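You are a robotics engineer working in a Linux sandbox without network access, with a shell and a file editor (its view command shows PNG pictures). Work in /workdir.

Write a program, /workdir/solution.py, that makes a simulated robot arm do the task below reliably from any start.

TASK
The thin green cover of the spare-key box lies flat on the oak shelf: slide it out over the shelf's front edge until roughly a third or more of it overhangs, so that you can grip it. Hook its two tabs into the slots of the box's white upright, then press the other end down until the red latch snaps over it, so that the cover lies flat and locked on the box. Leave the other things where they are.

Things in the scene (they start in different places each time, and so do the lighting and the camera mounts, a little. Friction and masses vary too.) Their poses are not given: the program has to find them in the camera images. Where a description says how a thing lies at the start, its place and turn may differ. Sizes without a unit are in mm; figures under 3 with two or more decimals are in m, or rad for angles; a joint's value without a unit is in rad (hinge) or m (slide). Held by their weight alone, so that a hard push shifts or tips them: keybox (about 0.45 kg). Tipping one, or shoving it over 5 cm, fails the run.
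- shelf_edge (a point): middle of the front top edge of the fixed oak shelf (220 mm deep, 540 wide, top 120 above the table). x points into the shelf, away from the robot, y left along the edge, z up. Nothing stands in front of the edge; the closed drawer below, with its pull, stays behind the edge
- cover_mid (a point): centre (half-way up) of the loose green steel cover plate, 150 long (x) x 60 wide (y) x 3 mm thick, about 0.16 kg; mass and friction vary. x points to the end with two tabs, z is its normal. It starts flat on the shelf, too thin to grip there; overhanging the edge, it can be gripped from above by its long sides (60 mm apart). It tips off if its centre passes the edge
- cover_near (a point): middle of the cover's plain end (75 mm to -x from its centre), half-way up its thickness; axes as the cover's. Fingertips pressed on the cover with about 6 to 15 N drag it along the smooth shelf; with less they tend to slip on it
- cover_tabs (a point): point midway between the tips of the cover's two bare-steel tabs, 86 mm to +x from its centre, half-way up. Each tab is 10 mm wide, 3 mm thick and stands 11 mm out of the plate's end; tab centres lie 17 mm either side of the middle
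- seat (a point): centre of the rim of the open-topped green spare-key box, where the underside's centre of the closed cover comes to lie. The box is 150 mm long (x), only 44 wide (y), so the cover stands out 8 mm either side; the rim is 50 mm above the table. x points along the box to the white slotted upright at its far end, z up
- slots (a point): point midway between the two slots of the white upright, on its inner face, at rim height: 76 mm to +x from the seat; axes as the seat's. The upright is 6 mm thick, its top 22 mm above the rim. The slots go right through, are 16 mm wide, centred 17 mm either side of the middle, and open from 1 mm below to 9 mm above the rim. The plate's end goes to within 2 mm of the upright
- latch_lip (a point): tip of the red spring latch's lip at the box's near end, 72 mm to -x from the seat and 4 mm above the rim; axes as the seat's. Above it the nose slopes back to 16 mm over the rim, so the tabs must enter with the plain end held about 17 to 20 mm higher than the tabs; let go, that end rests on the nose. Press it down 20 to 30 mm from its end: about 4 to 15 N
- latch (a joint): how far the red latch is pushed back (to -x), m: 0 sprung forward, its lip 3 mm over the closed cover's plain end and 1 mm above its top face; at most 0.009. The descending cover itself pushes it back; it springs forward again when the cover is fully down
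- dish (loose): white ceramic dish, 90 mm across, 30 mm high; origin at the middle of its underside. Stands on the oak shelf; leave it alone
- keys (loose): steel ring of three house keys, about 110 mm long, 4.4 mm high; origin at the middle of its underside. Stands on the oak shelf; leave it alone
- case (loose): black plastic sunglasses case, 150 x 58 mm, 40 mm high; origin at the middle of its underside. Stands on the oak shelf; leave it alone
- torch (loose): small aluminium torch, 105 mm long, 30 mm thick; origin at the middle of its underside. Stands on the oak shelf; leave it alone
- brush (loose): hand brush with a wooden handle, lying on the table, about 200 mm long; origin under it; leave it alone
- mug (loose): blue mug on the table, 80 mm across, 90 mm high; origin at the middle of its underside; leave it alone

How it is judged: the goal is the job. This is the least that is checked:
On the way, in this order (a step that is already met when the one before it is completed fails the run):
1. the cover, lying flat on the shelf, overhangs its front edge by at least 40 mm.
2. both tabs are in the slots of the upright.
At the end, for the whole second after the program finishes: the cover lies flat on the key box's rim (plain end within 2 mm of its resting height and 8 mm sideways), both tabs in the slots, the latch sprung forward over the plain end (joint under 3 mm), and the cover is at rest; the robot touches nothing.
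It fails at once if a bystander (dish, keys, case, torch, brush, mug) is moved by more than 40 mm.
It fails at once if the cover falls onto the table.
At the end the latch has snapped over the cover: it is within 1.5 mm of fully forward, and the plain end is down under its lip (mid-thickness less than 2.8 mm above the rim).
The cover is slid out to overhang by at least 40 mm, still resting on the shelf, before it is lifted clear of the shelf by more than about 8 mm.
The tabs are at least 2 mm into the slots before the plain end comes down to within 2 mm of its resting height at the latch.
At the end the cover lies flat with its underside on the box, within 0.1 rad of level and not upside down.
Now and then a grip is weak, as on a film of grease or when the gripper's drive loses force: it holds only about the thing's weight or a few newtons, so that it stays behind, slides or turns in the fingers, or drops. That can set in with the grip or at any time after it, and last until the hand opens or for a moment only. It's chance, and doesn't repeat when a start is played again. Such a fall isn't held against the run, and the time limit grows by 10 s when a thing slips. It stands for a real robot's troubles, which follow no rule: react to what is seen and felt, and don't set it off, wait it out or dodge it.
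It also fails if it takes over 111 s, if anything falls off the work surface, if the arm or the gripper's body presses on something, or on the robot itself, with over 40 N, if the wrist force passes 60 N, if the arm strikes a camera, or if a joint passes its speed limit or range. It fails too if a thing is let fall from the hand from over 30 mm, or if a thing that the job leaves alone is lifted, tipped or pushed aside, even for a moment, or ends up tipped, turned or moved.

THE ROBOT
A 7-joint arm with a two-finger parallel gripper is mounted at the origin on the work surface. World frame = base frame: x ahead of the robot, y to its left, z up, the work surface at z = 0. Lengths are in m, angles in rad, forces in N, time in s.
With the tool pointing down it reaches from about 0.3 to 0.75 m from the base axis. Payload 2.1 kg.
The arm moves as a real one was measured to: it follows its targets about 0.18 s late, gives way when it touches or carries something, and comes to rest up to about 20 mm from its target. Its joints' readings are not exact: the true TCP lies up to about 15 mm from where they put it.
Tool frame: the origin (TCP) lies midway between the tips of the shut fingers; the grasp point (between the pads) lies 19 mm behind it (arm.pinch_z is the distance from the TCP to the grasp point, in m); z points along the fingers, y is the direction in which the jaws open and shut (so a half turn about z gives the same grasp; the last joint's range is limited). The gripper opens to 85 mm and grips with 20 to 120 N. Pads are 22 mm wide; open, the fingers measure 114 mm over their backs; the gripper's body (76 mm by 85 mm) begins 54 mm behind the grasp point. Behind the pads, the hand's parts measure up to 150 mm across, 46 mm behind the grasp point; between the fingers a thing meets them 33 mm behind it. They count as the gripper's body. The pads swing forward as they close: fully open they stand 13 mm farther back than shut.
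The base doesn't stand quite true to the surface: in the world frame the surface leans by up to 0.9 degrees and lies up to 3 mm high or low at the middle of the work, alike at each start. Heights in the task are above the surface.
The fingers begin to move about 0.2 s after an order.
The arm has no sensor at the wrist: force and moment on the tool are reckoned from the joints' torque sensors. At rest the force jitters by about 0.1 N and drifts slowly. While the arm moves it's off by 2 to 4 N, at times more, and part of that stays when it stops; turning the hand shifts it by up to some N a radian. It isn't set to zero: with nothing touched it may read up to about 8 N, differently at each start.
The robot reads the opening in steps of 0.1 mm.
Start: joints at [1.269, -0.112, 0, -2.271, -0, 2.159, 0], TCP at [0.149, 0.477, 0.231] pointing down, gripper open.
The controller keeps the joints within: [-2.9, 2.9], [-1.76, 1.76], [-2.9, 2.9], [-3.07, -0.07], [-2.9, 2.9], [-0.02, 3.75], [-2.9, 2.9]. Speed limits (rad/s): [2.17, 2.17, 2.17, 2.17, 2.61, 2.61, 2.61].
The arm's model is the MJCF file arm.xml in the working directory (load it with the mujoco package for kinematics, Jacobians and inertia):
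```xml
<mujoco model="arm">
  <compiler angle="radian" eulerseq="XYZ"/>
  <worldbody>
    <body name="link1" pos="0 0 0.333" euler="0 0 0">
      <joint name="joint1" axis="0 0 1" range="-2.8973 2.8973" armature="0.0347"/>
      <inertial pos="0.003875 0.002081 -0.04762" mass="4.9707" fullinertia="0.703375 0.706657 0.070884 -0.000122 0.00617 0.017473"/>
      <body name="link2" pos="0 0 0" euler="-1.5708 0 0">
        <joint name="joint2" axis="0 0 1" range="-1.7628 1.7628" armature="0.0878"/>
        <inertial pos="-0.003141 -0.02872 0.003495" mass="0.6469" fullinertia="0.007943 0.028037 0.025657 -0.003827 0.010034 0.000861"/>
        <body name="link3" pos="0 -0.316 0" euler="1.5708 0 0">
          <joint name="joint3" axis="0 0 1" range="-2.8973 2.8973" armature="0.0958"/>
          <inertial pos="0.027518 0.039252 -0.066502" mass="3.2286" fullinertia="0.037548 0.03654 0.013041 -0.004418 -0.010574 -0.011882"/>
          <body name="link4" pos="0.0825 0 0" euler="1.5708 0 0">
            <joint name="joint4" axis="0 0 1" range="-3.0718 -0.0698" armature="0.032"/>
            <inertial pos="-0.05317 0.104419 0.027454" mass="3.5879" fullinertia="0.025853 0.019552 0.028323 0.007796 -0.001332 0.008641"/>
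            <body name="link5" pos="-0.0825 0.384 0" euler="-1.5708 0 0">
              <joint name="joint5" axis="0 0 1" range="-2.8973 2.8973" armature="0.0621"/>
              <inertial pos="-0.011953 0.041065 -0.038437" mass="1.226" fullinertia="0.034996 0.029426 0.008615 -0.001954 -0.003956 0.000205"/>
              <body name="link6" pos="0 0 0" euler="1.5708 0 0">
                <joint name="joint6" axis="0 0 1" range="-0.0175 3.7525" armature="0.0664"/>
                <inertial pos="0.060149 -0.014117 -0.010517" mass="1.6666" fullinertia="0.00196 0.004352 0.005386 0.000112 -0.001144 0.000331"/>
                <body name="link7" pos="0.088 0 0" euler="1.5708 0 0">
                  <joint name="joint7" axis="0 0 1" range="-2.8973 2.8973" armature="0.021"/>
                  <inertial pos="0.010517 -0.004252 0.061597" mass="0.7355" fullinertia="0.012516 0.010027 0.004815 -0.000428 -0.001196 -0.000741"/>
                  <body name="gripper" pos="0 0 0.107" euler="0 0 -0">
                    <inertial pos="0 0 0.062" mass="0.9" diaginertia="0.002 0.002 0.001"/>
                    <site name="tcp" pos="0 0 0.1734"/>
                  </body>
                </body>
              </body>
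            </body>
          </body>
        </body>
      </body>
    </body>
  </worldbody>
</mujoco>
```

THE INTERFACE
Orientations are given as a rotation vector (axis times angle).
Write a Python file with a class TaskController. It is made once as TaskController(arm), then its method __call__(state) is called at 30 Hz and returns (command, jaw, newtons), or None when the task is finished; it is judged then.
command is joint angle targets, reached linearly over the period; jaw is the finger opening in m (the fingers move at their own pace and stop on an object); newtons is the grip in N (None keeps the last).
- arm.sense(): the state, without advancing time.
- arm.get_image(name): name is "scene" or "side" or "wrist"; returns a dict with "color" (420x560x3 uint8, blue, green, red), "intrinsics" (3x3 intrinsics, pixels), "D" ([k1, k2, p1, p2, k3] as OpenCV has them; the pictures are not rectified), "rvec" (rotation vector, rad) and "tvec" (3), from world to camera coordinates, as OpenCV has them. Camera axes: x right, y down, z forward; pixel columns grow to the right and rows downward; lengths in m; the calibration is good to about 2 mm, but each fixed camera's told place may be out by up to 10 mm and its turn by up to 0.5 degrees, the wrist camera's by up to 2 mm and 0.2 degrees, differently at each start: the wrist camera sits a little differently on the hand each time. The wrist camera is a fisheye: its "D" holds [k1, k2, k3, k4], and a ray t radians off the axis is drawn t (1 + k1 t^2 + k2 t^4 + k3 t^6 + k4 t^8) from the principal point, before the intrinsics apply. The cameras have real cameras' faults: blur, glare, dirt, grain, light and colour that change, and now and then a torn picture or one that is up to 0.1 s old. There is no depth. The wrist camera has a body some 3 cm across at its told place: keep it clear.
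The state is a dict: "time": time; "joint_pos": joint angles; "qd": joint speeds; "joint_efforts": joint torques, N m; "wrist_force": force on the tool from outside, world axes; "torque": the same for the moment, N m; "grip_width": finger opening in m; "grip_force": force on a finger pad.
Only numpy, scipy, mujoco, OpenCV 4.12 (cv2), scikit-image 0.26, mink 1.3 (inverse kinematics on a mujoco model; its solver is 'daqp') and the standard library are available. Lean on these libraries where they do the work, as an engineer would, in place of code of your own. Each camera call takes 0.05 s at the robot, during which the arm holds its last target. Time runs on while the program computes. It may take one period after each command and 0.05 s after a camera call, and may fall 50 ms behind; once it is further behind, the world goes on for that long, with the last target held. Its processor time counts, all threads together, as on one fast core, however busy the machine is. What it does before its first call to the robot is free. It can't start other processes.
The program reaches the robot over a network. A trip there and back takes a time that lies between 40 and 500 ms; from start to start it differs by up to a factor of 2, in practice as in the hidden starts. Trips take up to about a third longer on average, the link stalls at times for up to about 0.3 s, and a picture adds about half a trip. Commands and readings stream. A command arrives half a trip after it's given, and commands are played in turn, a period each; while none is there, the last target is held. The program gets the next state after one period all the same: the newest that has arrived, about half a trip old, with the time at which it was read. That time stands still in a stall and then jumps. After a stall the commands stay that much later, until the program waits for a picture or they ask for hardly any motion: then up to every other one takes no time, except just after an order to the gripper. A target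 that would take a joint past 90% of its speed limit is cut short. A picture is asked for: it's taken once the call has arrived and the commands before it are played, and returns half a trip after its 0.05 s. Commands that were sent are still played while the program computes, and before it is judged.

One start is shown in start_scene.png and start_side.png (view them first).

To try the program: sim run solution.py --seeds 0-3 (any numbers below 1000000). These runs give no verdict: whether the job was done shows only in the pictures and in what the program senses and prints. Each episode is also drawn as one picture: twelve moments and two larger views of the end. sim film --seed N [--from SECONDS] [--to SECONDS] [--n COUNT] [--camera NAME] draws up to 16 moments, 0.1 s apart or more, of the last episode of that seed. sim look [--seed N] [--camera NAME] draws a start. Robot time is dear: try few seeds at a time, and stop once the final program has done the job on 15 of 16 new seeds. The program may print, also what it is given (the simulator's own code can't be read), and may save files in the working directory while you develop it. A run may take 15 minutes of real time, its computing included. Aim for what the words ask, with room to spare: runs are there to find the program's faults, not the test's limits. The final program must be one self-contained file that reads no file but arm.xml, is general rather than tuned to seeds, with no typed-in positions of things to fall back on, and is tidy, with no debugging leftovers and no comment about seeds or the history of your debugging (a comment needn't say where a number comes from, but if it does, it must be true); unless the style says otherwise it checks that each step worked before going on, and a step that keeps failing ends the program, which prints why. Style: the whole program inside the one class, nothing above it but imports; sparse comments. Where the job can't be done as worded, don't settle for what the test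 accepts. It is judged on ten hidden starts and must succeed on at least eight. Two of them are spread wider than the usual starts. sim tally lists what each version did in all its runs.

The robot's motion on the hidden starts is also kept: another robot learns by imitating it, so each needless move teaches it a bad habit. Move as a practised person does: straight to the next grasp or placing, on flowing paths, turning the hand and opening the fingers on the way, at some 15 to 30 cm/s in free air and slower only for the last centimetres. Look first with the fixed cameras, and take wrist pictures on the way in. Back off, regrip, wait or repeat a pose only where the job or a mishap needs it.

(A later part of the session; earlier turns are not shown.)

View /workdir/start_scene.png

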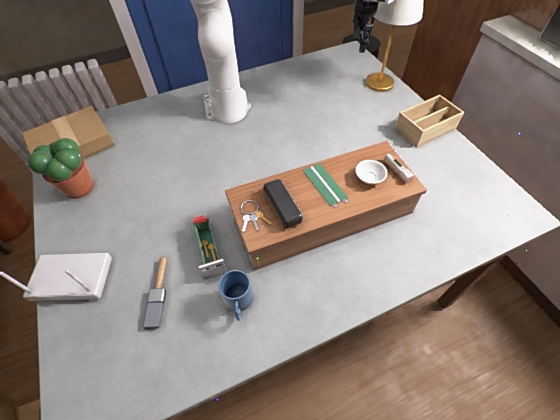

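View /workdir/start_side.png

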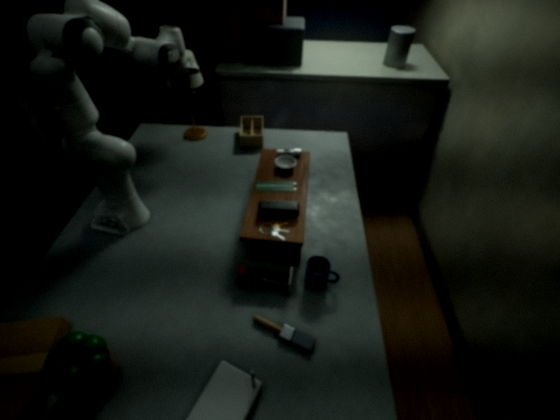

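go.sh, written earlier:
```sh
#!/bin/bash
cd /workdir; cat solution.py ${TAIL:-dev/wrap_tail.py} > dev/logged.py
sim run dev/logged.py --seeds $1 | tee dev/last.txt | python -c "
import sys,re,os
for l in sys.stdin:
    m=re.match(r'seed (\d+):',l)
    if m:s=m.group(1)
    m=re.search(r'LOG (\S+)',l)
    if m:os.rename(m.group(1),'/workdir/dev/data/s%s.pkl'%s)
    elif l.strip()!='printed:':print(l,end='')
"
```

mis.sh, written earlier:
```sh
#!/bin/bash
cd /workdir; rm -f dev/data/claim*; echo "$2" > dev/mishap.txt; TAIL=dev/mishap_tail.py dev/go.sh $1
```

```bash
cd /workdir && cat -n solution.py | sed -n 1,380p
```

```bash
cd /workdir && cat -n solution.py | sed -n 381,800p
```

```bash
cd /workdir && cat dev/go.sh dev/wrap_tail.py dev/summ.py dev/replay.py dev/mis.sh; ls dev dev/data; sim tally
```

```text
     1	import cv2
     2	import mink
     3	import mujoco
     4	import numpy as np
     5	from scipy.spatial.transform import Rotation
     6	
     7	
     8	class TaskController:
     9	    """Slides the cover off the shelf, hooks it into the key box and presses it shut.
    10	
    11	    One Kalman filter holds the poses of the things together with the errors of the
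    12	    cameras and joint readings; pictures and touches refine it as the job goes on.
    13	    """
    14	
    15	    class Failed(Exception):
    16	        pass
    17	
    18	    class Slipped(Exception):
    19	        pass
    20	
    21	    DT = 1 / 30
    22	    TRIES = 3
    23	    ACCELERATION = .7
    24	
    25	    # The arm's servo: joint springs plus a Cartesian spring at the flange, with dry friction.
    26	    JOINT_STIFFNESS = np.diag([40., 30, 50, 25, 35, 25, 10])
    27	    JOINT_DAMPING = np.diag([4., 6, 5, 5, 3, 2, 1])
    28	    FLANGE_STIFFNESS = np.diag([400., 400, 400, 15, 15, 15])
    29	    FLANGE_DAMPING = np.diag([37., 37, 37, 2, 2, 2])
    30	    FRICTION = np.array([.73, .9, 0, .85, .76, .53, .5])
    31	    TORQUE_BIAS = np.array([-.47, -1.52, 0, 1.38, -.02, .15, .04])
    32	
    33	    READING_ERROR = np.array([0, .007, .004, 0, .033, -.012, 0])
    34	    READING_SPREAD = np.array([.006] * 4 + [.012] * 3)
    35	
    36	    SHELF_HEIGHT = .12
    37	    RIM_HEIGHT = .05
    38	    HALF_LENGTH = .075
    39	    HALF_THICKNESS = .0015
    40	    COVER_WIDTH = .06
    41	    COVER_WEIGHT = 1.6
    42	    OVERHANG = .06
    43	    CARRY_HEIGHT = .17
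    44	    NEAREST_REACH = .32
    45	    HOOK_TILT = .13
    46	    REST_TILT = .06
    47	    DRAG_FORCE = 10.
    48	    SHELF_FRICTION = 3.
    49	    PRESS_FORCE = 15.
    50	    GRIP_FORCE = 80.
    51	    OPEN = .08
    52	
    53	    DOWN = np.diag([1., -1, -1, 1])
    54	    FRAMES = ("table", "shelf", "box", "cover", "scene", "wrist")
    55	    QUADS = np.array([[0, 1, 3, 2], [4, 6, 7, 5], [0, 4, 5, 1], [2, 3, 7, 6], [0, 2, 6, 4], [1, 5, 7, 3]])
    56	    # From blue, green, red to subdued brightness, red - green and blue - green.
    57	    FEATURES = np.float32([[.13, 0, .5], [.13, -1, -.5], [.13, 1, 0]])
    58	    # Views from above for the coarse search: height, weight of brightness, patches (x0, x1, half width, colour); in mm.
    59	    PATTERNS = {
    60	        "cover": (1.5, 1, [(-90, 90, 45, (80, 120, 170)), (-75, 75, 30, (105, 135, 80)), (-75, 75, 4, (230, 230, 230))]),
    61	        "fallen": (1.5, 1, [(-90, 90, 45, (130, 130, 130)), (-75, 75, 30, (100, 130, 75)), (-75, 75, 4, (230, 230, 230))]),
    62	        "end": (1.5, 1, [(-85, -53, 40, (130, 150, 180)), (-75, 75, 30, (115, 145, 90)), (-75, 75, 4, (240, 240, 240))]),
    63	        "edge": (0, 1, [(-15, 12, 100, (130, 130, 130)), (0, 220, 270, (80, 120, 175))]),
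    64	        "box": (8, .3, [(-110, 80, 40, (140, 140, 140)), (-75, 62, 24, (65, 85, 50)), (-92, -72, 17, (60, 55, 190))]),
    65	        "latch": (8, 1, [(-104, -72, 32, (150, 150, 150)), (-92, -72, 23, (90, 120, 80)), (-92, -72, 17, (70, 65, 210))]),
    66	    }
    67	
    68	    def __init__(self, arm):
    69	        self.arm = arm
    70	        self.model = mujoco.MjModel.from_xml_path("arm.xml")
    71	        self.data = mujoco.MjData(self.model)
    72	        self.ik = mink.Configuration(self.model)
    73	        self.reach = mink.FrameTask("tcp", "site", 1., 1.)
    74	        self.elbow = mink.PostureTask(self.model, cost=[0, 0, .3, 0, 0, 0, 0])
    75	
    76	        self.frames = {}
    77	        self.error = np.r_[np.zeros(6 * len(self.FRAMES)), self.READING_ERROR]
    78	        self.cov = np.diag(np.r_[np.zeros(6 * len(self.FRAMES)), self.READING_SPREAD ** 2])
    79	        self.place("table", "world", self.shift(.5), [0, 0, .002, .008, .008, 0])
    80	
    81	        self.jaw = .085
    82	        self.push = np.zeros(3)
    83	        self.sliding = np.zeros(7)
    84	        self.delays = []
    85	        self.state = self.planned = self.command = self.joints = None
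    86	        self.rest = self.held_width = None
    87	        self.steps = self.job()
    88	
    89	    def __call__(self, state):
    90	        self.state = state
    91	        try:
    92	            return next(self.steps), self.jaw, self.GRIP_FORCE
    93	        except StopIteration:
    94	            return None
    95	        except self.Failed as reason:
    96	            print(f"Stopped: {reason}")
    97	            return None
    98	
    99	    # ---- the job ----
   100	
   101	    def job(self):
   102	        self.planned = self.command = self.joints = self.state["joint_pos"].copy()
   103	        self.survey()
   104	        yield from self.approach()
   105	        for _ in range(self.TRIES + 1):
   106	            try:
   107	                support = self.support()
   108	                if support == "shelf":
   109	                    yield from self.slide_out()
   110	                yield from self.pick_up()
   111	                if support != "box":
   112	                    yield from self.carry(around_shelf=support == "shelf")
   113	                yield from self.hook()
   114	                break
   115	            except self.Slipped as mishap:
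   116	                print(f"Gripping again: {mishap}")
   117	                yield from self.recover()
   118	        else:
   119	            raise self.Failed("the cover keeps slipping")
   120	        yield from self.press_shut()
   121	        print("The cover is latched on the box.")
   122	
   123	    def survey(self):
   124	        rough = [.02, .02, .0003, 0, 0, .1]
   125	        turns = np.arange(-1, 1.01, .1)
   126	        for _ in range(self.TRIES):
   127	            picture = self.picture("scene")
   128	            cover, score = self.search(picture, "cover", self.raised(self.pose("table"), self.SHELF_HEIGHT), (.25, .55), turns, .004)
   129	            front = cover @ self.shift(-self.HALF_LENGTH - .035)
   130	            edge, edge_score = self.search(picture, "edge", front, (.05, .002), np.arange(-.5, .51, .04), .002)
   131	            if min(score, edge_score) < .45:
   132	                continue
   133	            self.place("shelf", "table", np.linalg.inv(self.pose("table")) @ edge, rough)
   134	            self.lay_cover("shelf", cover, .01)
   135	            self.fit(picture, ["cover", "shelf"])
   136	            box, score = self.search(picture, "box", self.raised(self.pose("table"), self.RIM_HEIGHT), (.25, .65), turns, .004)
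   137	            if score > .5:
   138	                self.place("box", "table", np.linalg.inv(self.pose("table")) @ box, rough)
   139	                self.fit(picture, ["box"])
   140	                return
   141	        raise self.Failed("the cover, the shelf's edge and the box can't all be seen")
   142	
   143	    def approach(self):
   144	        """Brings the hand over the lying cover and looks at it closely."""
   145	        self.jaw = 0. if self.needs_sliding() else self.OPEN
   146	        above = self.raised(self.fingertips(.008 if self.needs_sliding() else -.02), .07)
   147	        height = max(self.tool()[2, 3], above[2, 3] + .03)
   148	        yield from self.move([self.at_height(above, height), above])
   149	        if not (yield from self.locate_cover()):
   150	            raise self.Failed("the wrist camera doesn't find the cover")
   151	
   152	    def slide_out(self):
   153	        for _ in range(self.TRIES):
   154	            if not self.needs_sliding():
   155	                return
   156	            if not self.push.any():
   157	                yield from self.touch(self.fingertips(.008), [0, 0, -self.DRAG_FORCE])
   158	            outward = -self.pose("shelf")[:3, 0]
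   159	            slide = self.shift(*outward * (self.OVERHANG - self.overhang()))
   160	            yield from self.lean(self.SHELF_FRICTION * outward - [0, 0, self.DRAG_FORCE], .1)
   161	            yield from self.move([slide @ self.tool()], speed=.1)
   162	            self.lay_cover("shelf", slide @ self.pose("cover"), .01)
   163	            if not (yield from self.locate_cover()):
   164	                raise self.Failed("the cover is lost from sight while it slides")
   165	            if self.state["grip_force"] > 1:
   166	                self.observe(lambda error: self.between("cover", "tool", error)[2:3, 3] - self.HALF_THICKNESS, [.0005])
   167	        if self.needs_sliding():
   168	            raise self.Failed("the cover doesn't slide out")
   169	
   170	    def pick_up(self):
   171	        support = self.support()
   172	        along, depth = -.035, self.arm.pinch_z
   173	        if support == "shelf":
   174	            along = self.overhang() - self.HALF_LENGTH - .018 - .055 * abs(self.between("shelf", "cover")[1, 0])
   175	        elif support == "table":
   176	            depth = .009
   177	        grasp = self.pose("cover") @ self.shift(along, z=-depth) @ self.DOWN
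   178	        path = [grasp]
   179	        if self.between("cover", "tool")[2, 3] > -.005:
   180	            over = self.at_height(grasp, self.pose("cover")[2, 3] + .028)
   181	            path = [self.raised(self.tool(), .03)] * (self.jaw < self.OPEN) + [over, over, grasp]
   182	        self.jaw = self.OPEN
   183	        yield from self.lean(np.zeros(3), .2 * self.push.any())
   184	        yield from self.move(path, speed=.15, jaw=0.)
   185	        yield from self.until(self.grips, .8)
   186	        self.joints = self.state["joint_pos"]
   187	        held = self.between("tool", "cover")
   188	        self.rest = self.tool()
   189	        if not self.grips():
   190	            raise self.Slipped("the fingers don't hold the cover firmly")
   191	        self.place("cover", "tool", self.shift(y=-(held @ self.shift(along))[1, 3]) @ held)
   192	        self.loosen("cover", [.0015, .0003, .0015, .012, .012, .04], along)
   193	        if support != "shelf":
   194	            self.loosen("cover", [.002, 0, .001, .01, .04, 0], along)
   195	        self.push = np.r_[0, 0, self.COVER_WEIGHT]
   196	        lift = {"shelf": .035, "box": .02, "table": self.CARRY_HEIGHT}[support]
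   197	        for command in self.move([self.raised(self.tool(), lift)]):
   198	            if not self.grips():
   199	                raise self.Slipped("the grip has given way")
   200	            yield command
   201	        picture = yield from self.look("wrist")
   202	        if not self.sits_in_hand(picture, .007 if support == "table" else .003):
   203	            raise self.Slipped("the cover hasn't come up with the hand")
   204	        self.fit(picture, ["cover"])
   205	        self.held_width = self.state["grip_width"]
   206	
   207	    def carry(self, around_shelf):
   208	        hover = self.hooked(.012, .1, 0.)
   209	        over = self.at_height(hover, self.CARRY_HEIGHT)
   210	        first, second = (self.in_lane(pose) for pose in (self.tool(), hover))
   211	        yield from self.move([first, first, second, second, over, hover] if around_shelf else [over, over, hover])
   212	        self.rest = self.hooked(.05, 0., .17)
   213	        for _ in range(self.TRIES):
   214	            picture = yield from self.look("wrist")
   215	            if not self.sits_in_hand(picture):
   216	                raise self.Slipped("the cover has turned in the fingers")
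   217	            if self.find(picture, "latch", .025):
   218	                if not self.unmoved_in_hand(picture):
   219	                    raise self.Slipped("the cover has shifted in the fingers")
   220	                self.fit(picture, ["cover", "box"])
   221	                return
   222	        raise self.Failed("the wrist camera doesn't find the latch")
   223	
   224	    def hook(self):
   225	        for _ in range(self.TRIES):
   226	            self.rest = self.hooked(.05, 0., .17)
   227	            entry = self.hooked(.018, .003)
   228	            yield from self.move([self.at_height(entry, max(self.tool()[2, 3], entry[2, 3])), entry], speed=.2, creep=.004)
   229	            self.fit((yield from self.look("scene")), ["cover", "box"])
   230	            home = self.hooked(0., .002)
   231	            yield from self.move([self.hooked(.014, .002), home, home, self.hooked(0., 0., self.REST_TILT)], speed=.04)
   232	
   233	            picture = yield from self.look("wrist")
   234	            firm = self.sits_in_hand(picture)
   235	            self.loosen("box", [.005, .002, 0, 0, 0, .01])
   236	            if not firm:
   237	                self.loosen("cover", [.01, 0, .003, 0, .02, 0])
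   238	            if (firm or self.find(picture, "end", .02)) and self.find(picture, "latch", .015):
   239	                self.fit(picture, ["cover", "box"])
   240	                if abs(self.between("box", "cover")[0, 3]) < .005:
   241	                    return
   242	            if not firm:
   243	                raise self.Slipped("the cover has slid in the fingers")
   244	            print("Hooking again: the tabs have missed the slots")
   245	        raise self.Failed("the tabs don't go into the slots")
   246	
   247	    def press_shut(self):
   248	        self.place("cover", "box", self.shift(z=self.HALF_THICKNESS), [.002, .003, .0005, .003, .02, .02])
   249	        spot = self.fingertips(.027 - self.HALF_LENGTH)
   250	        self.jaw = self.COVER_WIDTH + .012
   251	        yield from self.lean(np.zeros(3), .35)
   252	        yield from self.move([self.raised(self.tool(), .025), self.raised(spot, .018)], speed=.15, jaw=0.)
   253	        yield from self.pause(.3)
   254	        for attempt in range(self.TRIES):
   255	            # A plain end that sticks on top of the nose has to be nudged towards the upright.
   256	            yield from self.touch(spot, 3 * attempt * self.pose("box")[:3, 0] - [0, 0, self.PRESS_FORCE + 2 * attempt])
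   257	            yield from self.pause(.15)
   258	            yield from self.lean(np.zeros(3), .2)
   259	            yield from self.move([self.raised(spot, .03)], speed=.15)
   260	            picture = yield from self.look("wrist")
   261	            self.loosen("box", [.002, .001, 0, 0, 0, .005])
   262	            self.fit(picture, ["cover", "box"])
   263	            if self.lip_overlap(picture) > .0015:
   264	                return
   265	            spot = self.fingertips(.027 - self.HALF_LENGTH)
   266	        raise self.Failed("the latch doesn't snap over the cover")
   267	
   268	    def recover(self):
   269	        """After a slip: sets the cover down if it is still between the fingers, and finds it again."""
   270	        yield from self.pause(self.lag())
   271	        self.joints = self.planned = self.state["joint_pos"].copy()
   272	        lost = self.pose("cover")
   273	        expected = self.rest @ self.between("tool", "cover")
   274	        self.place("cover", "world", expected)
   275	        self.loosen("box", [.006, .006, 0, 0, 0, .04])
   276	        if self.state["grip_width"] > self.COVER_WIDTH / 2:
   277	            yield from self.move([self.at_height(self.rest, self.tool()[2, 3]), self.rest], speed=.12, creep=.01)
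   278	        self.jaw = self.OPEN
   279	        yield from self.lean(np.zeros(3), .5)
   280	        if np.linalg.norm((self.tool() - self.rest)[:2, 3]) < .06:
   281	            support = min(("shelf", "box", "table"), key=lambda name: abs(self.between(name, "cover")[2, 3]))
   282	            self.lay_cover(support, expected, .02)
   283	            if (yield from self.locate_cover(tries=1)):
   284	                if support == "box":
   285	                    self.fit(self.picture("scene"), ["cover", "box"])
   286	                if self.needs_sliding():
   287	                    yield from self.move([self.at_height(self.tool(), self.CARRY_HEIGHT + .02)])
   288	                    yield from self.approach()
   289	                return
   290	        yield from self.move([self.at_height(self.tool(), self.CARRY_HEIGHT + .02)])
   291	        yield from self.seek_cover(lost)
   292	        yield from self.approach()
   293	
   294	    def seek_cover(self, lost):
   295	        """Looks for the cover on whatever it may have fallen on."""
   296	        for camera in ("scene", "wrist"):
   297	            picture = yield from self.look(camera)
   298	            eye = self.between("shelf", camera)[:3, 3]
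   299	            matches = [(0., None, None)]
   300	            for support, pattern in (("shelf", "cover"), ("box", "fallen"), ("table", "fallen")):
   301	                self.lay_cover(support, lost, 0.)
   302	                near, reach = self.pose("cover"), (.3, .3)
   303	                if support == "box":
   304	                    near, reach = self.pose("box") @ self.shift(-.02, z=.008), (.05, .02)
   305	                pose, score = self.search(picture, pattern, near, reach, np.arange(-1.5, 1.51, .1), .004)
   306	                sight = (np.linalg.inv(self.pose("shelf")) @ pose)[:3, 3] - eye
   307	                x, y, _ = eye - sight * eye[2] / sight[2]
   308	                if support == "box" or (support == "shelf") == (0 < x < .22 and abs(y) < .27):
   309	                    matches.append((score, support, pose))
   310	            score, support, pose = max(matches, key=lambda match: match[0])
   311	            if score > .6:
   312	                self.lay_cover(support, pose, .02)
   313	                self.fit(picture, ["cover"] + [support] * (support != "table"))
   314	                return
   315	        raise self.Failed("the cover has dropped and isn't seen lying flat, right side up")
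   316	
   317	    def locate_cover(self, tries=2):
   318	        """Refines the lying cover's pose with the wrist camera; says whether it was found."""
   319	        for _ in range(tries):
   320	            picture = yield from self.look("wrist")
   321	            if self.find(picture, "end", .035):
   322	                self.fit(picture, ["cover"] + [self.support()] * (self.support() != "table"))
   323	                return True
   324	        return False
   325	
   326	    def touch(self, goal, force):
   327	        """Sets the fingertips down at the goal and presses with the given force."""
   328	        yield from self.move([self.raised(goal, .015), goal], speed=.2, creep=.008)
   329	        yield from self.lean(force, np.linalg.norm(force) / 40)
   330	
   331	    def support(self):
   332	        return self.frames["cover"][0]
   333	
   334	    def overhang(self):
   335	        return -(self.between("shelf", "cover") @ self.shift(-self.HALF_LENGTH))[0, 3]
   336	
   337	    def needs_sliding(self):
   338	        return self.support() == "shelf" and self.overhang() < self.OVERHANG - .008
   339	
   340	    def fingertips(self, along):
   341	        """Tool pose with the shut fingers' tips on the cover's centre line."""
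   342	        return self.pose("cover") @ self.shift(along, z=self.HALF_THICKNESS) @ self.DOWN
   343	
   344	    def in_lane(self, pose):
   345	        """The tool pose moved to the front of the shelf, where the held cover is clear of what stands on it."""
   346	        shelf = self.pose("shelf")
   347	        aside = np.clip((np.linalg.inv(shelf) @ pose)[1, 3], -.36, .36)
   348	        spot = (shelf @ self.shift(-.13, aside))[:2, 3]
   349	        spot *= max(1, self.NEAREST_REACH / np.linalg.norm(spot))
   350	        return self.at_height(self.shift(*spot - pose[:2, 3]) @ pose, self.CARRY_HEIGHT)
   351	
   352	    def hooked(self, back, up, tilt=HOOK_TILT):
   353	        """Tool pose that holds the cover's far end this far back from the upright and up from the rim."""
   354	        far_end = self.shift(self.HALF_LENGTH + .001 - back, z=up) @ self.tilt(tilt)
   355	        return self.pose("box") @ far_end @ self.shift(-self.HALF_LENGTH, z=self.HALF_THICKNESS) @ self.between("cover", "tool")
   356	
   357	    def grips(self):
   358	        return self.state["grip_force"] > self.GRIP_FORCE / 2 and abs(self.state["grip_width"] - self.COVER_WIDTH) < .008
   359	
   360	    def sits_in_hand(self, picture, tolerance=.003):
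   361	        """Whether the grip is firm and the plain end shows about where it should."""
   362	        match, score = self.search(picture, "end", self.pose("cover"), (.02, .006), [0.], .001)
   363	        return self.grips() and score > .35 and abs((np.linalg.inv(self.pose("cover")) @ match)[0, 3]) < tolerance + .0005
   364	
   365	    def unmoved_in_hand(self, picture):
   366	        """Whether the opening is still the same and a trial fit leaves the cover's corners in place."""
   367	        corners = self.block((-75, -35), (-30, 30), (1.5,))
   368	        before = self.project(picture, self.apply(self.between("wrist", "cover"), corners))
   369	        kept = self.error.copy(), self.cov.copy()
   370	        self.loosen("cover", [.003, .001, .003, .05, .05, .03], self.between("cover", "tool")[0, 3])
   371	        self.fit(picture, ["cover", "box"])
   372	        after = self.project(picture, self.apply(self.between("wrist", "cover"), corners))
   373	        self.error, self.cov = kept
   374	        return np.linalg.norm(after - before, axis=1).max() < 3 and abs(self.state["grip_width"] - self.held_width) < .0005
   375	
   376	    def lip_overlap(self, picture):
   377	        """How far the red lip reaches over the plain end, whose corners show on either side of it."""
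   378	        cell = .0004
   379	        plane = self.pose("cover") @ self.shift(-self.HALF_LENGTH, z=self.HALF_THICKNESS)
   380	        slope = np.gradient(cv2.GaussianBlur(self.top_view(picture, plane, (.007, .028), cell), (0, 0), 1.5), axis=0)
```

```text
   381	        aside = abs(np.linspace(-.028, .028, slope.shape[1]))
   382	        end = np.linalg.norm(slope[:, aside > .024], axis=2).mean(1).argmax()
   383	        lip = slope[:, (aside > .006) & (aside < .014), 1].mean(1).argmin()
   384	        return (lip - end) * cell
   385	
   386	    # ---- motion ----
   387	
   388	    def tool(self):
   389	        """Where the tool is meant to be."""
   390	        return self.kinematics(self.planned + self.error[-7:])
   391	
   392	    def kinematics(self, q):
   393	        self.data.qpos[:] = q
   394	        mujoco.mj_kinematics(self.model, self.data)
   395	        pose = np.eye(4)
   396	        pose[:3, :3] = self.data.site_xmat[0].reshape(3, 3)
   397	        pose[:3, 3] = self.data.site_xpos[0]
   398	        return pose
   399	
   400	    def solve(self, pose):
   401	        self.reach.set_target(mink.SE3.from_matrix(pose))
   402	        for _ in range(3):
   403	            self.ik.integrate_inplace(mink.solve_ik(self.ik, [self.reach, self.elbow], 1., "daqp", 1e-6), 1.)
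   404	        return self.ik.q - self.error[-7:]
   405	
   406	    def move(self, poses, speed=.28, creep=0., jaw=None):
   407	        """Follows the Bezier curve with these control poses, slowly over the last `creep` metres.
   408	
   409	        A jaw opening is ordered early, so that the fingers start to move on arrival.
   410	        """
   411	        start = self.tool()
   412	        points = np.array([np.r_[pose[:3, 3], cv2.Rodrigues(pose[:3, :3] @ start[:3, :3].T)[0].ravel()]
   413	                           for pose in [start] + poses])
   414	        u = np.linspace(0, 1, 300)[:, None]
   415	        curve = points[:, None]
   416	        while len(curve) > 1:
   417	            curve = curve[:-1] * (1 - u) + curve[1:] * u
   418	        curve = curve[0]
   419	        step = np.linalg.norm(np.diff(curve, axis=0) * [1, 1, 1, .15, .15, .15], axis=1) + 1e-8
   420	        done = np.cumsum(step) - step / 2
   421	        left = step.sum() - done
   422	        pace = np.minimum(speed, np.sqrt(2 * self.ACCELERATION * np.minimum(done, left)))
   423	        if creep:
   424	            pace = np.minimum(pace, np.sqrt(.03 ** 2 + 2 * self.ACCELERATION * np.maximum(left - creep, 0)))
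   425	        times = np.r_[0, np.cumsum(step / pace)]
   426	        window = np.hanning(9) / np.hanning(9).sum()
   427	        ticks = np.arange(-6, times[-1] / self.DT + 8) * self.DT
   428	        path = np.column_stack([np.convolve(np.interp(ticks, times, axis), window, "valid") for axis in curve.T])
   429	
   430	        self.ik.update(self.planned + self.error[-7:])
   431	        self.elbow.set_target(self.ik.q)
   432	        turn = start @ self.shift(*-start[:3, :3].T @ start[:3, 3])
   433	        plan = [self.planned]
   434	        for k in range(1, len(path) + 1):
   435	            while len(plan) < k + 4:
   436	                plan.append(self.solve(self.motion(path[min(len(plan) - 1, len(path) - 1)]) @ turn))
   437	            heading = plan[k + 3] - plan[k]
   438	            self.sliding = np.clip(self.sliding + np.clip(heading / .001, -.5, .5), -1, 1)
   439	            self.planned = plan[k]
   440	            if jaw is not None and k > len(path) - 6:
   441	                self.jaw = jaw
   442	            if self.support() == "tool" and self.state["grip_width"] < self.COVER_WIDTH / 2:
   443	                raise self.Slipped("the cover has left the fingers")
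   444	            yield self.drive((plan[k + 1] - plan[k - 1]) / (2 * self.DT),
   445	                             (plan[k + 1] - 2 * plan[k] + plan[k - 1]) / self.DT ** 2)
   446	
   447	    def drive(self, velocity=np.zeros(7), acceleration=np.zeros(7)):
   448	        """The target whose spring torque keeps the arm on its plan and exerts `push` at the tool."""
   449	        tcp = self.kinematics(self.planned)[:3, 3]
   450	        mujoco.mj_comPos(self.model, self.data)
   451	        flange, tip = np.zeros((6, 7)), np.zeros((3, 7))
   452	        hand = self.model.body("gripper").id
   453	        mujoco.mj_jacBody(self.model, self.data, flange[:3], flange[3:], hand)
   454	        mujoco.mj_jac(self.model, self.data, tip, None, tcp, hand)
   455	        self.data.qvel[:], self.data.qacc[:] = 0, acceleration
   456	        moving, still = np.zeros(7), np.zeros(7)
   457	        mujoco.mj_comVel(self.model, self.data)
   458	        mujoco.mj_rne(self.model, self.data, 1, moving)
   459	        mujoco.mj_rne(self.model, self.data, 0, still)
   460	        stiffness = self.JOINT_STIFFNESS + flange.T @ self.FLANGE_STIFFNESS @ flange
   461	        damping = self.JOINT_DAMPING + flange.T @ self.FLANGE_DAMPING @ flange
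   462	        torque = moving - still + damping @ velocity + self.FRICTION * self.sliding + self.TORQUE_BIAS + tip.T @ self.push
   463	        self.command = self.planned + np.linalg.solve(stiffness, torque)
   464	        return self.command
   465	
   466	    def lean(self, force, seconds):
   467	        for push in np.linspace(self.push, force, round(seconds / self.DT) + 1)[1:]:
   468	            self.push = push
   469	            yield self.drive()
   470	
   471	    def pause(self, seconds):
   472	        for _ in range(round(seconds / self.DT)):
   473	            yield self.command
   474	
   475	    def until(self, condition, seconds):
   476	        deadline = self.state["time"] + self.lag() + seconds
   477	        while not condition() and self.state["time"] < deadline:
   478	            yield self.command
   479	
   480	    def lag(self):
   481	        """Time until a command shows in the readings, judged by how long pictures take."""
   482	        return float(np.median(self.delays))
   483	
   484	    # ---- poses and their estimation ----
   485	
   486	    @staticmethod
   487	    def motion(vector):
   488	        pose = np.eye(4)
   489	        pose[:3, :3] = cv2.Rodrigues(np.array(vector[3:], float))[0]
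   490	        pose[:3, 3] = vector[:3]
   491	        return pose
   492	
   493	    @staticmethod
   494	    def vector(pose):
   495	        return np.r_[pose[:3, 3], Rotation.from_matrix(pose[:3, :3]).as_rotvec()]
   496	
   497	    def shift(self, x=0., y=0., z=0., turn=0.):
   498	        return self.motion([x, y, z, 0, 0, turn])
   499	
   500	    def tilt(self, angle):
   501	        return self.motion([0, 0, 0, 0, angle, 0])
   502	
   503	    def raised(self, pose, height):
   504	        return self.shift(z=height) @ pose
   505	
   506	    def at_height(self, pose, height):
   507	        return self.raised(pose, height - pose[2, 3])
   508	
   509	    def slot(self, name):
   510	        first = 6 * self.FRAMES.index(name)
   511	        return slice(first, first + 6)
   512	
   513	    def place(self, name, parent, pose, spread=np.zeros(6)):
   514	        self.frames[name] = parent, pose
   515	        slot = self.slot(name)
   516	        self.error[slot] = self.cov[slot] = self.cov[:, slot] = 0
   517	        self.loosen(name, spread)
   518	
   519	    def loosen(self, name, spread, pivot=0.):
   520	        """Adds uncertainty to a pose; its turns are about the point `pivot` on its x axis."""
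   521	        lever = np.eye(6)
   522	        lever[1, 5], lever[2, 4] = -pivot, pivot
   523	        self.cov[self.slot(name), self.slot(name)] += lever @ np.diag(np.square(spread)) @ lever.T
   524	
   525	    def lay_cover(self, support, pose, spread):
   526	        """Lays the estimate of the cover on the support, about at the given pose."""
   527	        local = np.linalg.inv(self.pose(support)) @ pose
   528	        lying = self.shift(*local[:2, 3], self.HALF_THICKNESS, np.arctan2(local[1, 0], local[0, 0]))
   529	        unsure = 0.
   530	        if support == "box":
   531	            # Its tabs lie on the rim and its other end on top of the latch.
   532	            lying = lying @ self.shift(.086) @ self.tilt(.016 / np.clip(.165 + local[0, 3], .08, .2)) @ self.shift(-.086)
   533	            unsure = .004
   534	        self.place("cover", support, lying, [spread, spread, unsure, 0, 10 * unsure, 10 * spread])
   535	
   536	    def pose(self, name, error=None):
   537	        error = self.error if error is None else error
   538	        if name == "world":
   539	            return np.eye(4)
   540	        if name == "tool":
   541	            return self.kinematics(self.joints + error[-7:])
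   542	        parent, nominal = self.frames[name]
   543	        return self.pose(parent, error) @ nominal @ self.motion(error[self.slot(name)])
   544	
   545	    def between(self, frame, name, error=None):
   546	        return np.linalg.inv(self.pose(frame, error)) @ self.pose(name, error)
   547	
   548	    def slopes(self, function):
   549	        value = function(self.error)
   550	        return np.column_stack([(function(self.error + step) - value) / 1e-5 for step in 1e-5 * np.eye(len(self.error))])
   551	
   552	    def fuse(self, slopes, noise, information, pull):
   553	        """Kalman update by a measurement in information form, blurred by further noise."""
   554	        spread = slopes @ self.cov @ slopes.T + noise
   555	        gain = self.cov @ slopes.T @ np.linalg.inv(np.eye(len(pull)) + information @ spread)
   556	        self.error = self.error + gain @ pull
   557	        self.cov -= gain @ information @ slopes @ self.cov
   558	        self.cov = (self.cov + self.cov.T) / 2
   559	
   560	    def observe(self, residual, spread):
   561	        information = np.diag(1 / np.square(spread))
   562	        self.fuse(self.slopes(residual), 0, information, -information @ residual(self.error))
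   563	
   564	    # ---- vision ----
   565	
   566	    def look(self, camera):
   567	        # A picture can be a little old, so the arm has to be still by then.
   568	        yield from self.pause(.1)
   569	        return self.picture(camera)
   570	
   571	    def picture(self, camera):
   572	        asked = self.arm.sense()["time"]
   573	        picture = dict(self.arm.get_image(camera), camera=camera)
   574	        self.state = self.arm.sense()
   575	        self.delays.append(self.state["time"] - asked)
   576	        self.joints = self.planned = self.state["joint_pos"].copy()
   577	        told = np.linalg.inv(self.motion(np.r_[np.ravel(picture["tvec"]), np.ravel(picture["rvec"])]))
   578	        if camera == "wrist" and camera not in self.frames:
   579	            self.place(camera, "tool", np.linalg.inv(self.kinematics(self.joints)) @ told, [.0012] * 3 + [.002] * 3)
   580	        elif camera == "scene" and camera not in self.frames:
   581	            self.place(camera, "world", told, [.005] * 3 + [.005] * 3)
   582	        picture["features"] = np.float32(picture["color"]) @ self.FEATURES
   583	        picture["lens"] = cv2.fisheye if camera == "wrist" else cv2
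   584	        picture["optics"] = np.array(picture["intrinsics"], float), np.array(picture["D"], float)
   585	        picture["pixel"] = 1 / picture["optics"][0][0, 0]
   586	        return picture
   587	
   588	    @staticmethod
   589	    def project(picture, points):
   590	        zero = np.zeros(3)
   591	        return picture["lens"].projectPoints(points.reshape(-1, 1, 3), zero, zero, *picture["optics"])[0].reshape(-1, 2)
   592	
   593	    @staticmethod
   594	    def rays(picture, pixels):
   595	        flat = picture["lens"].undistortPoints(pixels.reshape(-1, 1, 2).astype(float), *picture["optics"]).reshape(-1, 2)
   596	        rays = np.c_[flat, np.ones(len(flat))]
   597	        return np.float32(rays / np.linalg.norm(rays, axis=1, keepdims=True))
   598	
   599	    @staticmethod
   600	    def apply(pose, points):
   601	        return points @ pose[:3, :3].T + pose[:3, 3]
   602	
   603	    @staticmethod
   604	    def block(x, y, z):
   605	        return np.array([[a, b, c] for a in x for b in y for c in z]) / 1000
   606	
   607	    def solids(self, name, eye):
   608	        """A thing's parts as (drawing rank, material, corners); the lowest rank is in front."""
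   609	        block = self.block
   610	        if name == "shelf":
   611	            return [(4, "oak", block((0, 220), (-250, 250), (-120, 0)))]
   612	        if name == "cover":
   613	            return [(0, "stripe", block((-75, 75), (-4, 4), (1.5, 1.6))),
   614	                    (.1, "plate", block((-75, 75), (-30, 30), (-1.5, 1.5))),
   615	                    (.2, "steel", block((75, 86), (12, 22), (-1.5, 1.5))),
   616	                    (.2, "steel", block((75, 86), (-22, -12), (-1.5, 1.5)))]
   617	        nose = block((-79, -72), (-17.5, 17.5), (4, 16))
   618	        nose[1::2, 0] = -.0834, -.0834, -.0794, -.0794
   619	        shut = self.support() == "box" and self.between("box", "cover")[2, 3] < .004
   620	        parts = [(-.5 if shut else 1, "red nose", nose),
   621	                 (1.5, "red latch", block((-91.8, -76), (-15.8, 15.8), (0, 6.8))),
   622	                 (2, "green wall", block((-75, 76), (18.5, 22), (-50, 0))),
   623	                 (2, "green wall", block((-75, 76), (-22, -18.5), (-50, 0))),
   624	                 (2, "green end", block((-75, -71.5), (-22, 22), (-50, 0))),
   625	                 (2, "green housing", block((-91.8, -75), (-22, 22), (-50, -16))),
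   626	                 (-1 if eye[0] > .082 else 2, "white upright", block((76, 82), (-35.5, 35.5), (-50, 22))),
   627	                 (3, "green floor", block((-75, 76), (-21, 21), (-50, -46)))]
   628	        return [(rank + np.linalg.norm((np.clip(eye, corners.min(0), corners.max(0)) - eye)[:2]) / 10, material, corners)
   629	                for rank, material, corners in parts]
   630	
   631	    def coverage(self, corners, rays, blur):
   632	        """Share of each ray that each visible face takes, with soft edges. Solids go front to back."""
   633	        quads = corners[:, self.QUADS]
   634	        planes = np.cross(np.roll(quads, -1, 2), quads)
   635	        planes /= np.linalg.norm(planes, axis=3, keepdims=True)
   636	        front = np.einsum("sfi,sfi->sf", planes[:, :, 0], quads[:, :, 2]) > 0
   637	        sides = np.tanh(np.float32(planes[front].reshape(-1, 3) / blur) @ rays.T).reshape(-1, 4, len(rays))
   638	        shares = np.maximum(sides[:, 0] + sides[:, 2], 0) * np.maximum(sides[:, 1] + sides[:, 3], 0) / 4
   639	        free = np.ones(len(rays), np.float32)
   640	        for faces in np.split(shares, np.cumsum(front.sum(1))[:-1]):
   641	            faces *= free
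   642	            free = np.maximum(free - faces.sum(0), 0)
   643	        return shares, free, np.argwhere(front)
   644	
   645	    def unhidden(self, picture, rays):
   646	        """Which rays pass the hand."""
   647	        half = 500 * self.state["grip_width"]
   648	        tip = -13 * (half / 42.5) ** 2.7
   649	        parts = [self.block((-40, 40), (-45, 45), (-175, -108)), self.block((-21, 21), (-45, 45), (-175, -82))]
   650	        for side in (1, -1):
   651	            finger = self.block((-12, 12), sorted([side * half, side * (half + 16)]), (tip - 55, tip))
   652	            links = self.block((-20, 20), sorted([side * 5, side * 68]), (-115, tip - 40))
   653	            links[1::2, 1] = np.tile(sorted([side * (half + 3), side * (half + 36)]), 2) / 1000
   654	            parts += [finger, links]
   655	        corners = self.apply(self.between(picture["camera"], "tool"), np.array(parts))
   656	        return self.coverage(corners, rays, 2 * picture["pixel"])[1] > .9
   657	
   658	    def top_view(self, picture, plane, half_size, cell):
   659	        """The picture's features laid on a plane, with rows along the plane's x."""
   660	        rows, columns = (2 * round(size / cell) + 1 for size in half_size)
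   661	        coarse = np.mgrid[-1:1:41j, -1:1:41j].reshape(2, -1).T * [rows - 1, columns - 1] * cell / 2
   662	        points = self.apply(np.linalg.inv(self.pose(picture["camera"])) @ plane, np.c_[coarse, np.zeros(len(coarse))])
   663	        row, column = np.float32(np.mgrid[0:40:rows * 1j, 0:40:columns * 1j])
   664	        pixels = cv2.remap(np.float32(self.project(picture, points)).reshape(41, 41, 2), column, row, cv2.INTER_LINEAR)
   665	        return cv2.remap(cv2.GaussianBlur(picture["features"], (0, 0), .7), pixels, None, cv2.INTER_LINEAR)
   666	
   667	    def search(self, picture, pattern, near, reach, turns, cell):
   668	        """Best match of a pattern within reach (x, y) of a pose, and its correlation."""
   669	        height, brightness, patches = self.PATTERNS[pattern]
   670	        emphasis = np.float32([brightness, 1, 1])
   671	        x0, x1, half, ground = patches[0]
   672	        centre = self.shift((x0 + x1) / 2000, z=height / 1000)
   673	        window = np.array([(x1 - x0) / 2, half]) / 1000
   674	        view = self.top_view(picture, near @ centre, np.add(reach, np.hypot(*window)), cell) * emphasis
   675	        best = near, 0.
   676	        for turn in turns:
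   677	            spin = self.shift(turn=turn)[:2, :2]
   678	            rows, columns = np.round(abs(spin) @ window / cell).astype(int)
   679	            x, y = np.einsum("irc,ij->jrc", np.mgrid[-rows:rows + 1, -columns:columns + 1] * cell * 1000, spin)
   680	            x += (x0 + x1) / 2
   681	            template = np.zeros(x.shape + (3,)) + ground
   682	            for left, right, width, colour in patches[1:]:
   683	                inside = np.minimum(np.minimum(x - left, right - x), width - abs(y)) / (1000 * cell)
   684	                template += np.clip(inside + .5, 0, 1)[..., None] * (colour - template)
   685	            scores = cv2.matchTemplate(view, np.float32(template) @ self.FEATURES * emphasis, cv2.TM_CCOEFF_NORMED)
   686	            places = (np.indices(scores.shape).T - (np.array(scores.shape) - 1) / 2) * cell
   687	            scores = scores.T * (abs(places) <= reach).all(2)
   688	            top = np.unravel_index(scores.argmax(), scores.shape)
   689	            if scores[top] > best[1]:
   690	                best = near @ centre @ self.shift(*places[top], turn=turn) @ np.linalg.inv(centre), float(scores[top])
   691	        return best
   692	
   693	    def find(self, picture, pattern, reach):
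   694	        """Coarse search around where a thing is expected; draws the estimate to the match."""
   695	        name = "box" if pattern == "latch" else "cover"
   696	        turns = np.arange(-.2, .21, .05) if name == "cover" and self.support() != "tool" else [0.]
   697	        match, score = self.search(picture, pattern, self.pose(name), (reach, reach), turns, .001)
   698	        if score < .5:
   699	            return False
   700	        centre = self.shift(np.mean(self.PATTERNS[pattern][2][0][:2]) / 1000)
   701	        seen = np.linalg.inv(match @ centre) @ self.pose(picture["camera"])
   702	        self.observe(lambda error: self.vector(seen @ self.between(picture["camera"], name, error) @ centre),
   703	                     [.002, .002, .02, 1, 1, .05])
   704	        return True
   705	
   706	    def fit(self, picture, names):
   707	        """Refines the estimate by drawing the things and matching the drawing to the picture.
   708	
   709	        The faces' colours are solved for along with the poses, so the lighting doesn't matter.
   710	        """
   711	        camera, pixel = picture["camera"], picture["pixel"]
   712	        start = [self.between(camera, name) for name in names]
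   713	        inverse = [np.linalg.inv(pose) for pose in start]
   714	        slopes = self.slopes(lambda error: np.concatenate(
   715	            [self.vector(back @ self.between(camera, name, error)) for back, name in zip(inverse, names)]))
   716	        size = 6 * len(names)
   717	        noise = np.zeros((size, size))
   718	        for k, back in enumerate(inverse):
   719	            sight = back[:3, 3]
   720	            noise[6 * k:6 * k + 3, 6 * k:6 * k + 3] = np.outer(sight, sight) * .01 ** 2 + np.eye(3) * (sight @ sight) * (.15 * pixel) ** 2
   721	            noise[6 * k + 3:6 * k + 6, 6 * k + 3:6 * k + 6] = np.diag([.02, .01, .003]) ** 2
   722	        spread = slopes @ self.cov @ slopes.T + noise
   723	
   724	        parts = sorted(((rank, material, corners, k) for k, name in enumerate(names)
   725	                        for rank, material, corners in self.solids(name, inverse[k][:3, 3])), key=lambda part: part[0])
   726	
   727	        def draw(change, rays, blur):
   728	            poses = [pose @ self.motion(change[6 * k:6 * k + 6]) for k, pose in enumerate(start)]
   729	            return self.coverage(np.array([self.apply(poses[k], corners) for _, _, corners, k in parts]), rays, blur)
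   730	
   731	        extent = np.vstack([self.apply(start[k], self.block((-5, 5), (-70, 70), (0,)) if material == "oak" else corners)
   732	                            for _, material, corners, k in parts])
   733	        outline = self.project(picture, extent)
   734	        low, high = np.clip([outline.min(0) - 12, outline.max(0) + 12], 0, picture["color"].shape[1::-1]).astype(int)
   735	        change = np.zeros(size)
   736	        scale = 2 if camera == "wrist" else 1
   737	        for smooth, stride, rounds, shading in ((1.5 * scale, scale + 1, 6, .01), (.6 * scale, scale, 7, .1)):
   738	            pixels = np.mgrid[low[0]:high[0]:stride, low[1]:high[1]:stride].reshape(2, -1).T
   739	            rays = self.rays(picture, pixels)
   740	            blur = 1.2 * np.hypot(smooth, .55 * scale) * pixel
   741	            shares, free, _ = draw(change, rays, 1.5 * blur)
   742	            keep = (np.maximum(shares.max(0), free) < .98) & self.unhidden(picture, rays)
   743	            if keep.sum() < 50:
   744	                return False
   745	            pixels, rays = pixels[keep], rays[keep]
   746	            seen = cv2.GaussianBlur(picture["features"], (0, 0), smooth)[pixels[:, 1], pixels[:, 0]]
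   747	            across, along = np.float32((pixels - pixels.mean(0)) / pixels.std(0)).T
   748	            weight = np.ones(len(rays), np.float32)
   749	            for _ in range(rounds):
   750	                shares, free, faces = draw(change, rays, blur)
   751	                hues = np.array([parts[s][1].split()[0] for s, _ in faces])
   752	                shades = np.array([f"{parts[s][1]} {f}" for s, f in faces])
   753	                hues, shades = (np.float32(labels == np.unique(labels)[:, None]) for labels in (hues, shades))
   754	
   755	                def layers(shares, free):
   756	                    flat = np.vstack([hues @ shares, free])
   757	                    return np.vstack([flat, .03 * flat * along, .03 * flat * across, shading * shades @ shares])
   758	
   759	                basis = layers(shares, free)
   760	                for _ in range(2):
   761	                    solver = np.linalg.solve(np.float64((basis * weight) @ basis.T) + .01 * np.eye(len(basis)), basis * weight)
   762	                    colours = np.float32(solver @ seen)
   763	                    miss = seen - basis.T @ colours
   764	                    square = np.square(miss).sum(1)
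   765	                    variance = np.median(square) + 2
   766	                    weight = 1 / (1 + square / (4 * variance))
   767	                drawn = basis.T @ colours
   768	                steps = np.tile([5e-5] * 3 + [5e-4] * 3, len(names))
   769	                trials = [draw(change + step, rays, blur) for step in np.diag(steps)]
   770	                effect = np.array([(layers(*trial[:2]).T @ colours - drawn) / step if np.array_equal(trial[2], faces)
   771	                                   else 0 * drawn for trial, step in zip(trials, steps)])
   772	                effect = (effect - basis.T @ (solver @ effect)).reshape(size, -1)
   773	                # Neighbouring pixels share their errors, so they count for less than they number.
   774	                trusted = effect * np.repeat(weight, 3) / (8 * variance)
   775	                information = trusted @ effect.T
   776	                pull = information @ change + trusted @ miss.ravel()
   777	                change = spread @ np.linalg.solve(np.eye(size) + information @ spread, pull)
   778	        self.fuse(slopes, noise, information, pull)
   779	        return True
```

```text
#!/bin/bash
cd /workdir; cat solution.py ${TAIL:-dev/wrap_tail.py} > dev/logged.py
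sim run dev/logged.py --seeds $1 | tee dev/last.txt | python -c "
import sys,re,os
for l in sys.stdin:
    m=re.match(r'seed (\d+):',l)
    if m:s=m.group(1)
    m=re.search(r'LOG (\S+)',l)
    if m:os.rename(m.group(1),'/workdir/dev/data/s%s.pkl'%s)
    elif l.strip()!='printed:':print(l,end='')
"

import pickle, time, os, traceback
_Base = TaskController
class TaskController(_Base):
    def __init__(s, arm):
        super().__init__(arm); s.log=[]; s.ev=[]
    def snap(s): return dict(frames=dict(s.frames),error=s.error.copy(),cov=s.cov.copy(),joints=s.joints.copy(),state=s.state,k=len(s.log))
    def picture(s,camera):
        a=s.snap();p=super().picture(camera)
        s.ev.append(dict(kind='picture',pic={k:v for k,v in p.items() if k not in('features','lens')},before=a,after=s.snap()));return p
    def find(s,p,*a,**k):
        b=s.snap();r=super().find(p,*a,**k);s.ev.append(dict(kind='find',args=a,r=r,before=b,after=s.snap()));return r
    def search(s,p,pat,*a,**k):
        r=super().search(p,pat,*a,**k);s.ev.append(dict(kind='search',pat=pat,r=r));return r
    def fit(s,p,names,*a,**k):
        b=s.snap();r=super().fit(p,names,*a,**k);s.ev.append(dict(kind='fit',names=names,r=r,before=b,after=s.snap()));return r
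    def lip_overlap(s,p):
        r=super().lip_overlap(p);print('lip %.1f'%(r*1e3));return r
    def __call__(s,st):
        try: r=super().__call__(st)
        except Exception: print(traceback.format_exc());r=None
        if r is None:
            if EXTRA:
                for n in('scene',): im=dict(s.arm.get_image(n),camera=n);s.ev.append(dict(kind='end',pic=im))
            fn='/workdir/dev/data/r_%d_%d.pkl'%(os.getpid(),time.time()*1000%1e9);pickle.dump((s.log,s.ev),open(fn,'wb'));print('LOG',fn);return None
        g=s.steps;names=[]
        while g is not None and hasattr(g,'gi_code'): names.append(g.gi_code.co_name);g=g.gi_yieldfrom
        s.log.append(dict(st,cmd=np.array(r[0]),plan=s.planned.copy(),jaw=r[1],push=np.array(s.push),sliding=s.sliding.copy(),where='/'.join(names[1:])))
        return r
EXTRA=True
from show import *
rows=[]
seeds=[s for a in sys.argv[1:] for s in(range(int(a.split('-')[0]),int(a.split('-')[-1])+1))]
for s in seeds:
    log,ev=load(s);c=TC(Fake());tr=[];sc=[];fits=[];last=None;entry=None
    for e in ev:
        if e['kind']=='picture':
            p=prep(c,e['pic']);k=e['after']['k'];where=log[k-1]['where'].split('/')[0] if k else ''
            if k:tr.append(c.vector(np.linalg.inv(c.kinematics(log[k-1]['plan']))@c.kinematics(e['after']['joints']))[:3]*1e3)
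        if e['kind']=='search':sc.append('%s%.0f'%(e['pat'][:2],e['r'][1]*100))
        if e['kind']=='fit' and 'box' in e['before']['frames']:
            o=[]
            for sn in(e['before'],e['after']):restore(c,sn);o.append(c.vector(c.between('box','cover')@c.shift(.075,z=-.0015))*1e3)
            if where in('hook','press_shut'):fits.append('%s%s>%s'%(p['camera'][0],o[0][:3].round(1),o[1][:3].round(1)))
            if where=='slide_out':fits.append('oh%.0f'%(c.overhang()*1e3))
            if where=='hook' and p['camera']=='scene':entry=overlay(c,p,['cover','box'])
            if p['camera']=='wrist':last=cv2.resize(cv2.getRectSubPix(p['color'],(104,120),(298,215)),(390,450),interpolation=cv2.INTER_CUBIC)
    pr=[l for l in log if l['where'].startswith('press') and l['grip_force']>4 and l['grip_width']<.01];dz=np.nan
    if pr:c.joints=pr[-1]['joint_pos'];dz=c.between('box','tool')[2,3]*1e3-3
    print(s,'T%.1f'%log[-1]['time'],' '.join(sc),'pressdz %.1f'%dz,'\n    ',' '.join(fits),'\n     track',' '.join('%.1f,%.1f,%.1f'%tuple(t) for t in tr),'dq',(c.error[-7:]*1e3).round())
    end=[e['pic'] for e in ev if e['kind']=='end']
    if end:entry=cv2.resize(cv2.getRectSubPix(end[0]['color'],(52,60),tuple(map(float,c.project(prep(c,dict(end[0],optics=(np.array(end[0]['intrinsics']),np.array(end[0]['D'])))),c.apply(c.between('scene','box'),np.array([[.02,0,0]])))[0]))),(390,450),interpolation=cv2.INTER_CUBIC)
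    for im in(entry,last):
        im=np.zeros((450,390,3),np.uint8) if im is None else im;cv2.putText(im,str(s),(5,25),0,.9,(0,255,255),2);rows.append(cv2.resize(im,(260,300),interpolation=cv2.INTER_AREA))
sheet(rows,6 if len(rows)<=24 else 8)
from show import *
import io,contextlib
class Done(Exception):pass
class Rep(TC):
    def __init__(s,seed,**kw):
        for k,v in kw.items():setattr(s,k,v)
        s.log,ev=load(seed);s.pics=[e for e in ev if e['kind']=='picture'];super().__init__(Fake());s.state=s.log[0];s.k=0;s.out=[];s.L=[];s.draw=False;s.sc=[]
    def picture(s,cam):
        if not s.pics or s.pics[0]['pic']['camera']!=cam:raise Done
        e=s.pics.pop(0);s.arm.im=dict(e['pic'],st=e['after']['state']);s.k=e['after']['k'];s.where=s.log[s.k-1]['where'].split('/')[0] if s.k else 'survey'
        if s.k:s.planned=s.log[s.k-1]['plan']
        return super().picture(cam)
    def move(s,*a,**k):
        if k.get('jaw') is not None:s.jaw=k['jaw']
        yield
    def lean(s,f,t): s.push=np.array(f);yield
    def pause(s,t): yield
    def until(s,cond,t):
        for i in range(s.k,len(s.log)-1):
            if s.log[i]['where'].endswith('until') and not s.log[i+1]['where'].endswith('until'):s.state=s.log[i+1];s.planned=s.state['plan'];break
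        yield
    def far(s):return np.zeros(6) if 'box' not in s.frames else s.vector(s.between('box','cover')@s.shift(.075,z=-.0015))*1e3
    def search(s,p,pat,*a):
        r=super().search(p,pat,*a);s.sc.append((s.where,pat,r[1]));return r
    def fit(s,p,N,*a,**k):
        b=s.far();r=super().fit(p,N,*a,**k);s.out.append(dict(where=s.where,cam=p['camera'],N=N,b=b,a=s.far(),hand=s.vector(s.between('tool','cover')@s.DOWN)*1e3,err=s.error.copy(),sd=np.sqrt(np.diag(s.cov))))
        if s.draw:s.L.append(overlay(s,p,N))
        return r
    def run(s):
        s.msg=io.StringIO()
        with contextlib.redirect_stdout(s.msg):
            try:
                for _ in s.job():pass
            except Done:print('diverged')
            except s.Failed as e:print(e)
        return s
def seeds(A):return [s for a in A for s in(range(int(a.split('-')[0]),int(a.split('-')[-1])+1))]
def report(S,**kw):
    E=[]
    for sd in S:
        r=Rep(sd,**kw).run();h=[o for o in r.out if o['where']=='pick_up']
        print(sd,'hand',h[-1]['hand'].round(1) if h else '',' '.join('%s%s%s'%(o['cam'][0],o['a'][:3].round(1),(o['a']-o['b'])[:3].round(1)) for o in r.out if o['where'] in('hook','press_shut')),r.msg.getvalue().strip()[:30])
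        E.append(r.error)
    E=np.array(E)*1e3;np.set_printoptions(precision=1)
    print('dq\n',E[:,-7:],'\nmean',E[:,-7:].mean(0),'sd',E[:,-7:].std(0),'post',r.out[-1]['sd'][-7:]*1e3)
    for n in('table','scene','wrist'):print(n,E[:,r.slot(n)].mean(0),E[:,r.slot(n)].std(0))
if __name__=='__main__':report(seeds(sys.argv[1:]))
#!/bin/bash
cd /workdir; rm -f dev/data/claim*; echo "$2" > dev/mishap.txt; TAIL=dev/mishap_tail.py dev/go.sh $1
dev:
a0.py
a1.py
a2.py
a3.py
a4.py
a5.py
a6.py
data
fr.py
fr2.py
g1.pkl
g1.py
g2.py
go.sh
last.txt
lib.py
logged.py
looks
mis.sh
mishap.txt
mishap_tail.py
off.py
pics
probe0.py
probe1.py
rc.py
replay.py
show.py
summ.py
t1.py
t2.py
t3.py
t4.py
v.png
v3.png
w.png
w3.png
wrap_tail.py

dev/data:
claim0
p0_1799213860.628.pkl
p0_1799213860.681.pkl
p0_1799213860.915.pkl
p0_1799213861.002.pkl
p1.pkl
s1.pkl
s10.pkl
s105.pkl
s11.pkl
s119.pkl
s12.pkl
s120.pkl
s128.pkl
s13.pkl
s130.pkl
s135.pkl
s143.pkl
s146.pkl
s2.pkl
s3.pkl
s4.pkl
s5.pkl
s6.pkl
s7.pkl
version 1, dev/probe0.py: 4 runs, on seeds 0-3; peak wrist force 0 N, highest fall 0 mm, largest shift of a thing to be left alone 0 mm
version 2, dev/probe1.py: 1 runs, on seeds 0; peak wrist force 17 N, highest fall 0 mm, largest shift of a thing to be left alone 0 mm
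version 3, dev/logged.py: 1 runs, on seeds 1; peak wrist force 20 N, highest fall 0 mm, largest shift of a thing to be left alone 0 mm
version 4, dev/logged.py: 6 runs, on seeds 2-7; peak wrist force 15 N, highest fall 0 mm, largest shift of a thing to be left alone 0 mm
version 5, dev/logged.py: 4 runs, on seeds 10-13; peak wrist force 20 N, highest fall 78 mm, largest shift of a thing to be left alone 0 mm
version 6, dev/logged.py: 2 runs, on seeds 2-3; peak wrist force 20 N, highest fall 134 mm, largest shift of a thing to be left alone 110 mm
version 7, dev/logged.py: 8 runs, on seeds 105,119-120,128,130,135,143,146; peak wrist force 22 N, highest fall 1 mm, largest shift of a thing to be left alone 0 mm
The program as it stands hasn't run.
```

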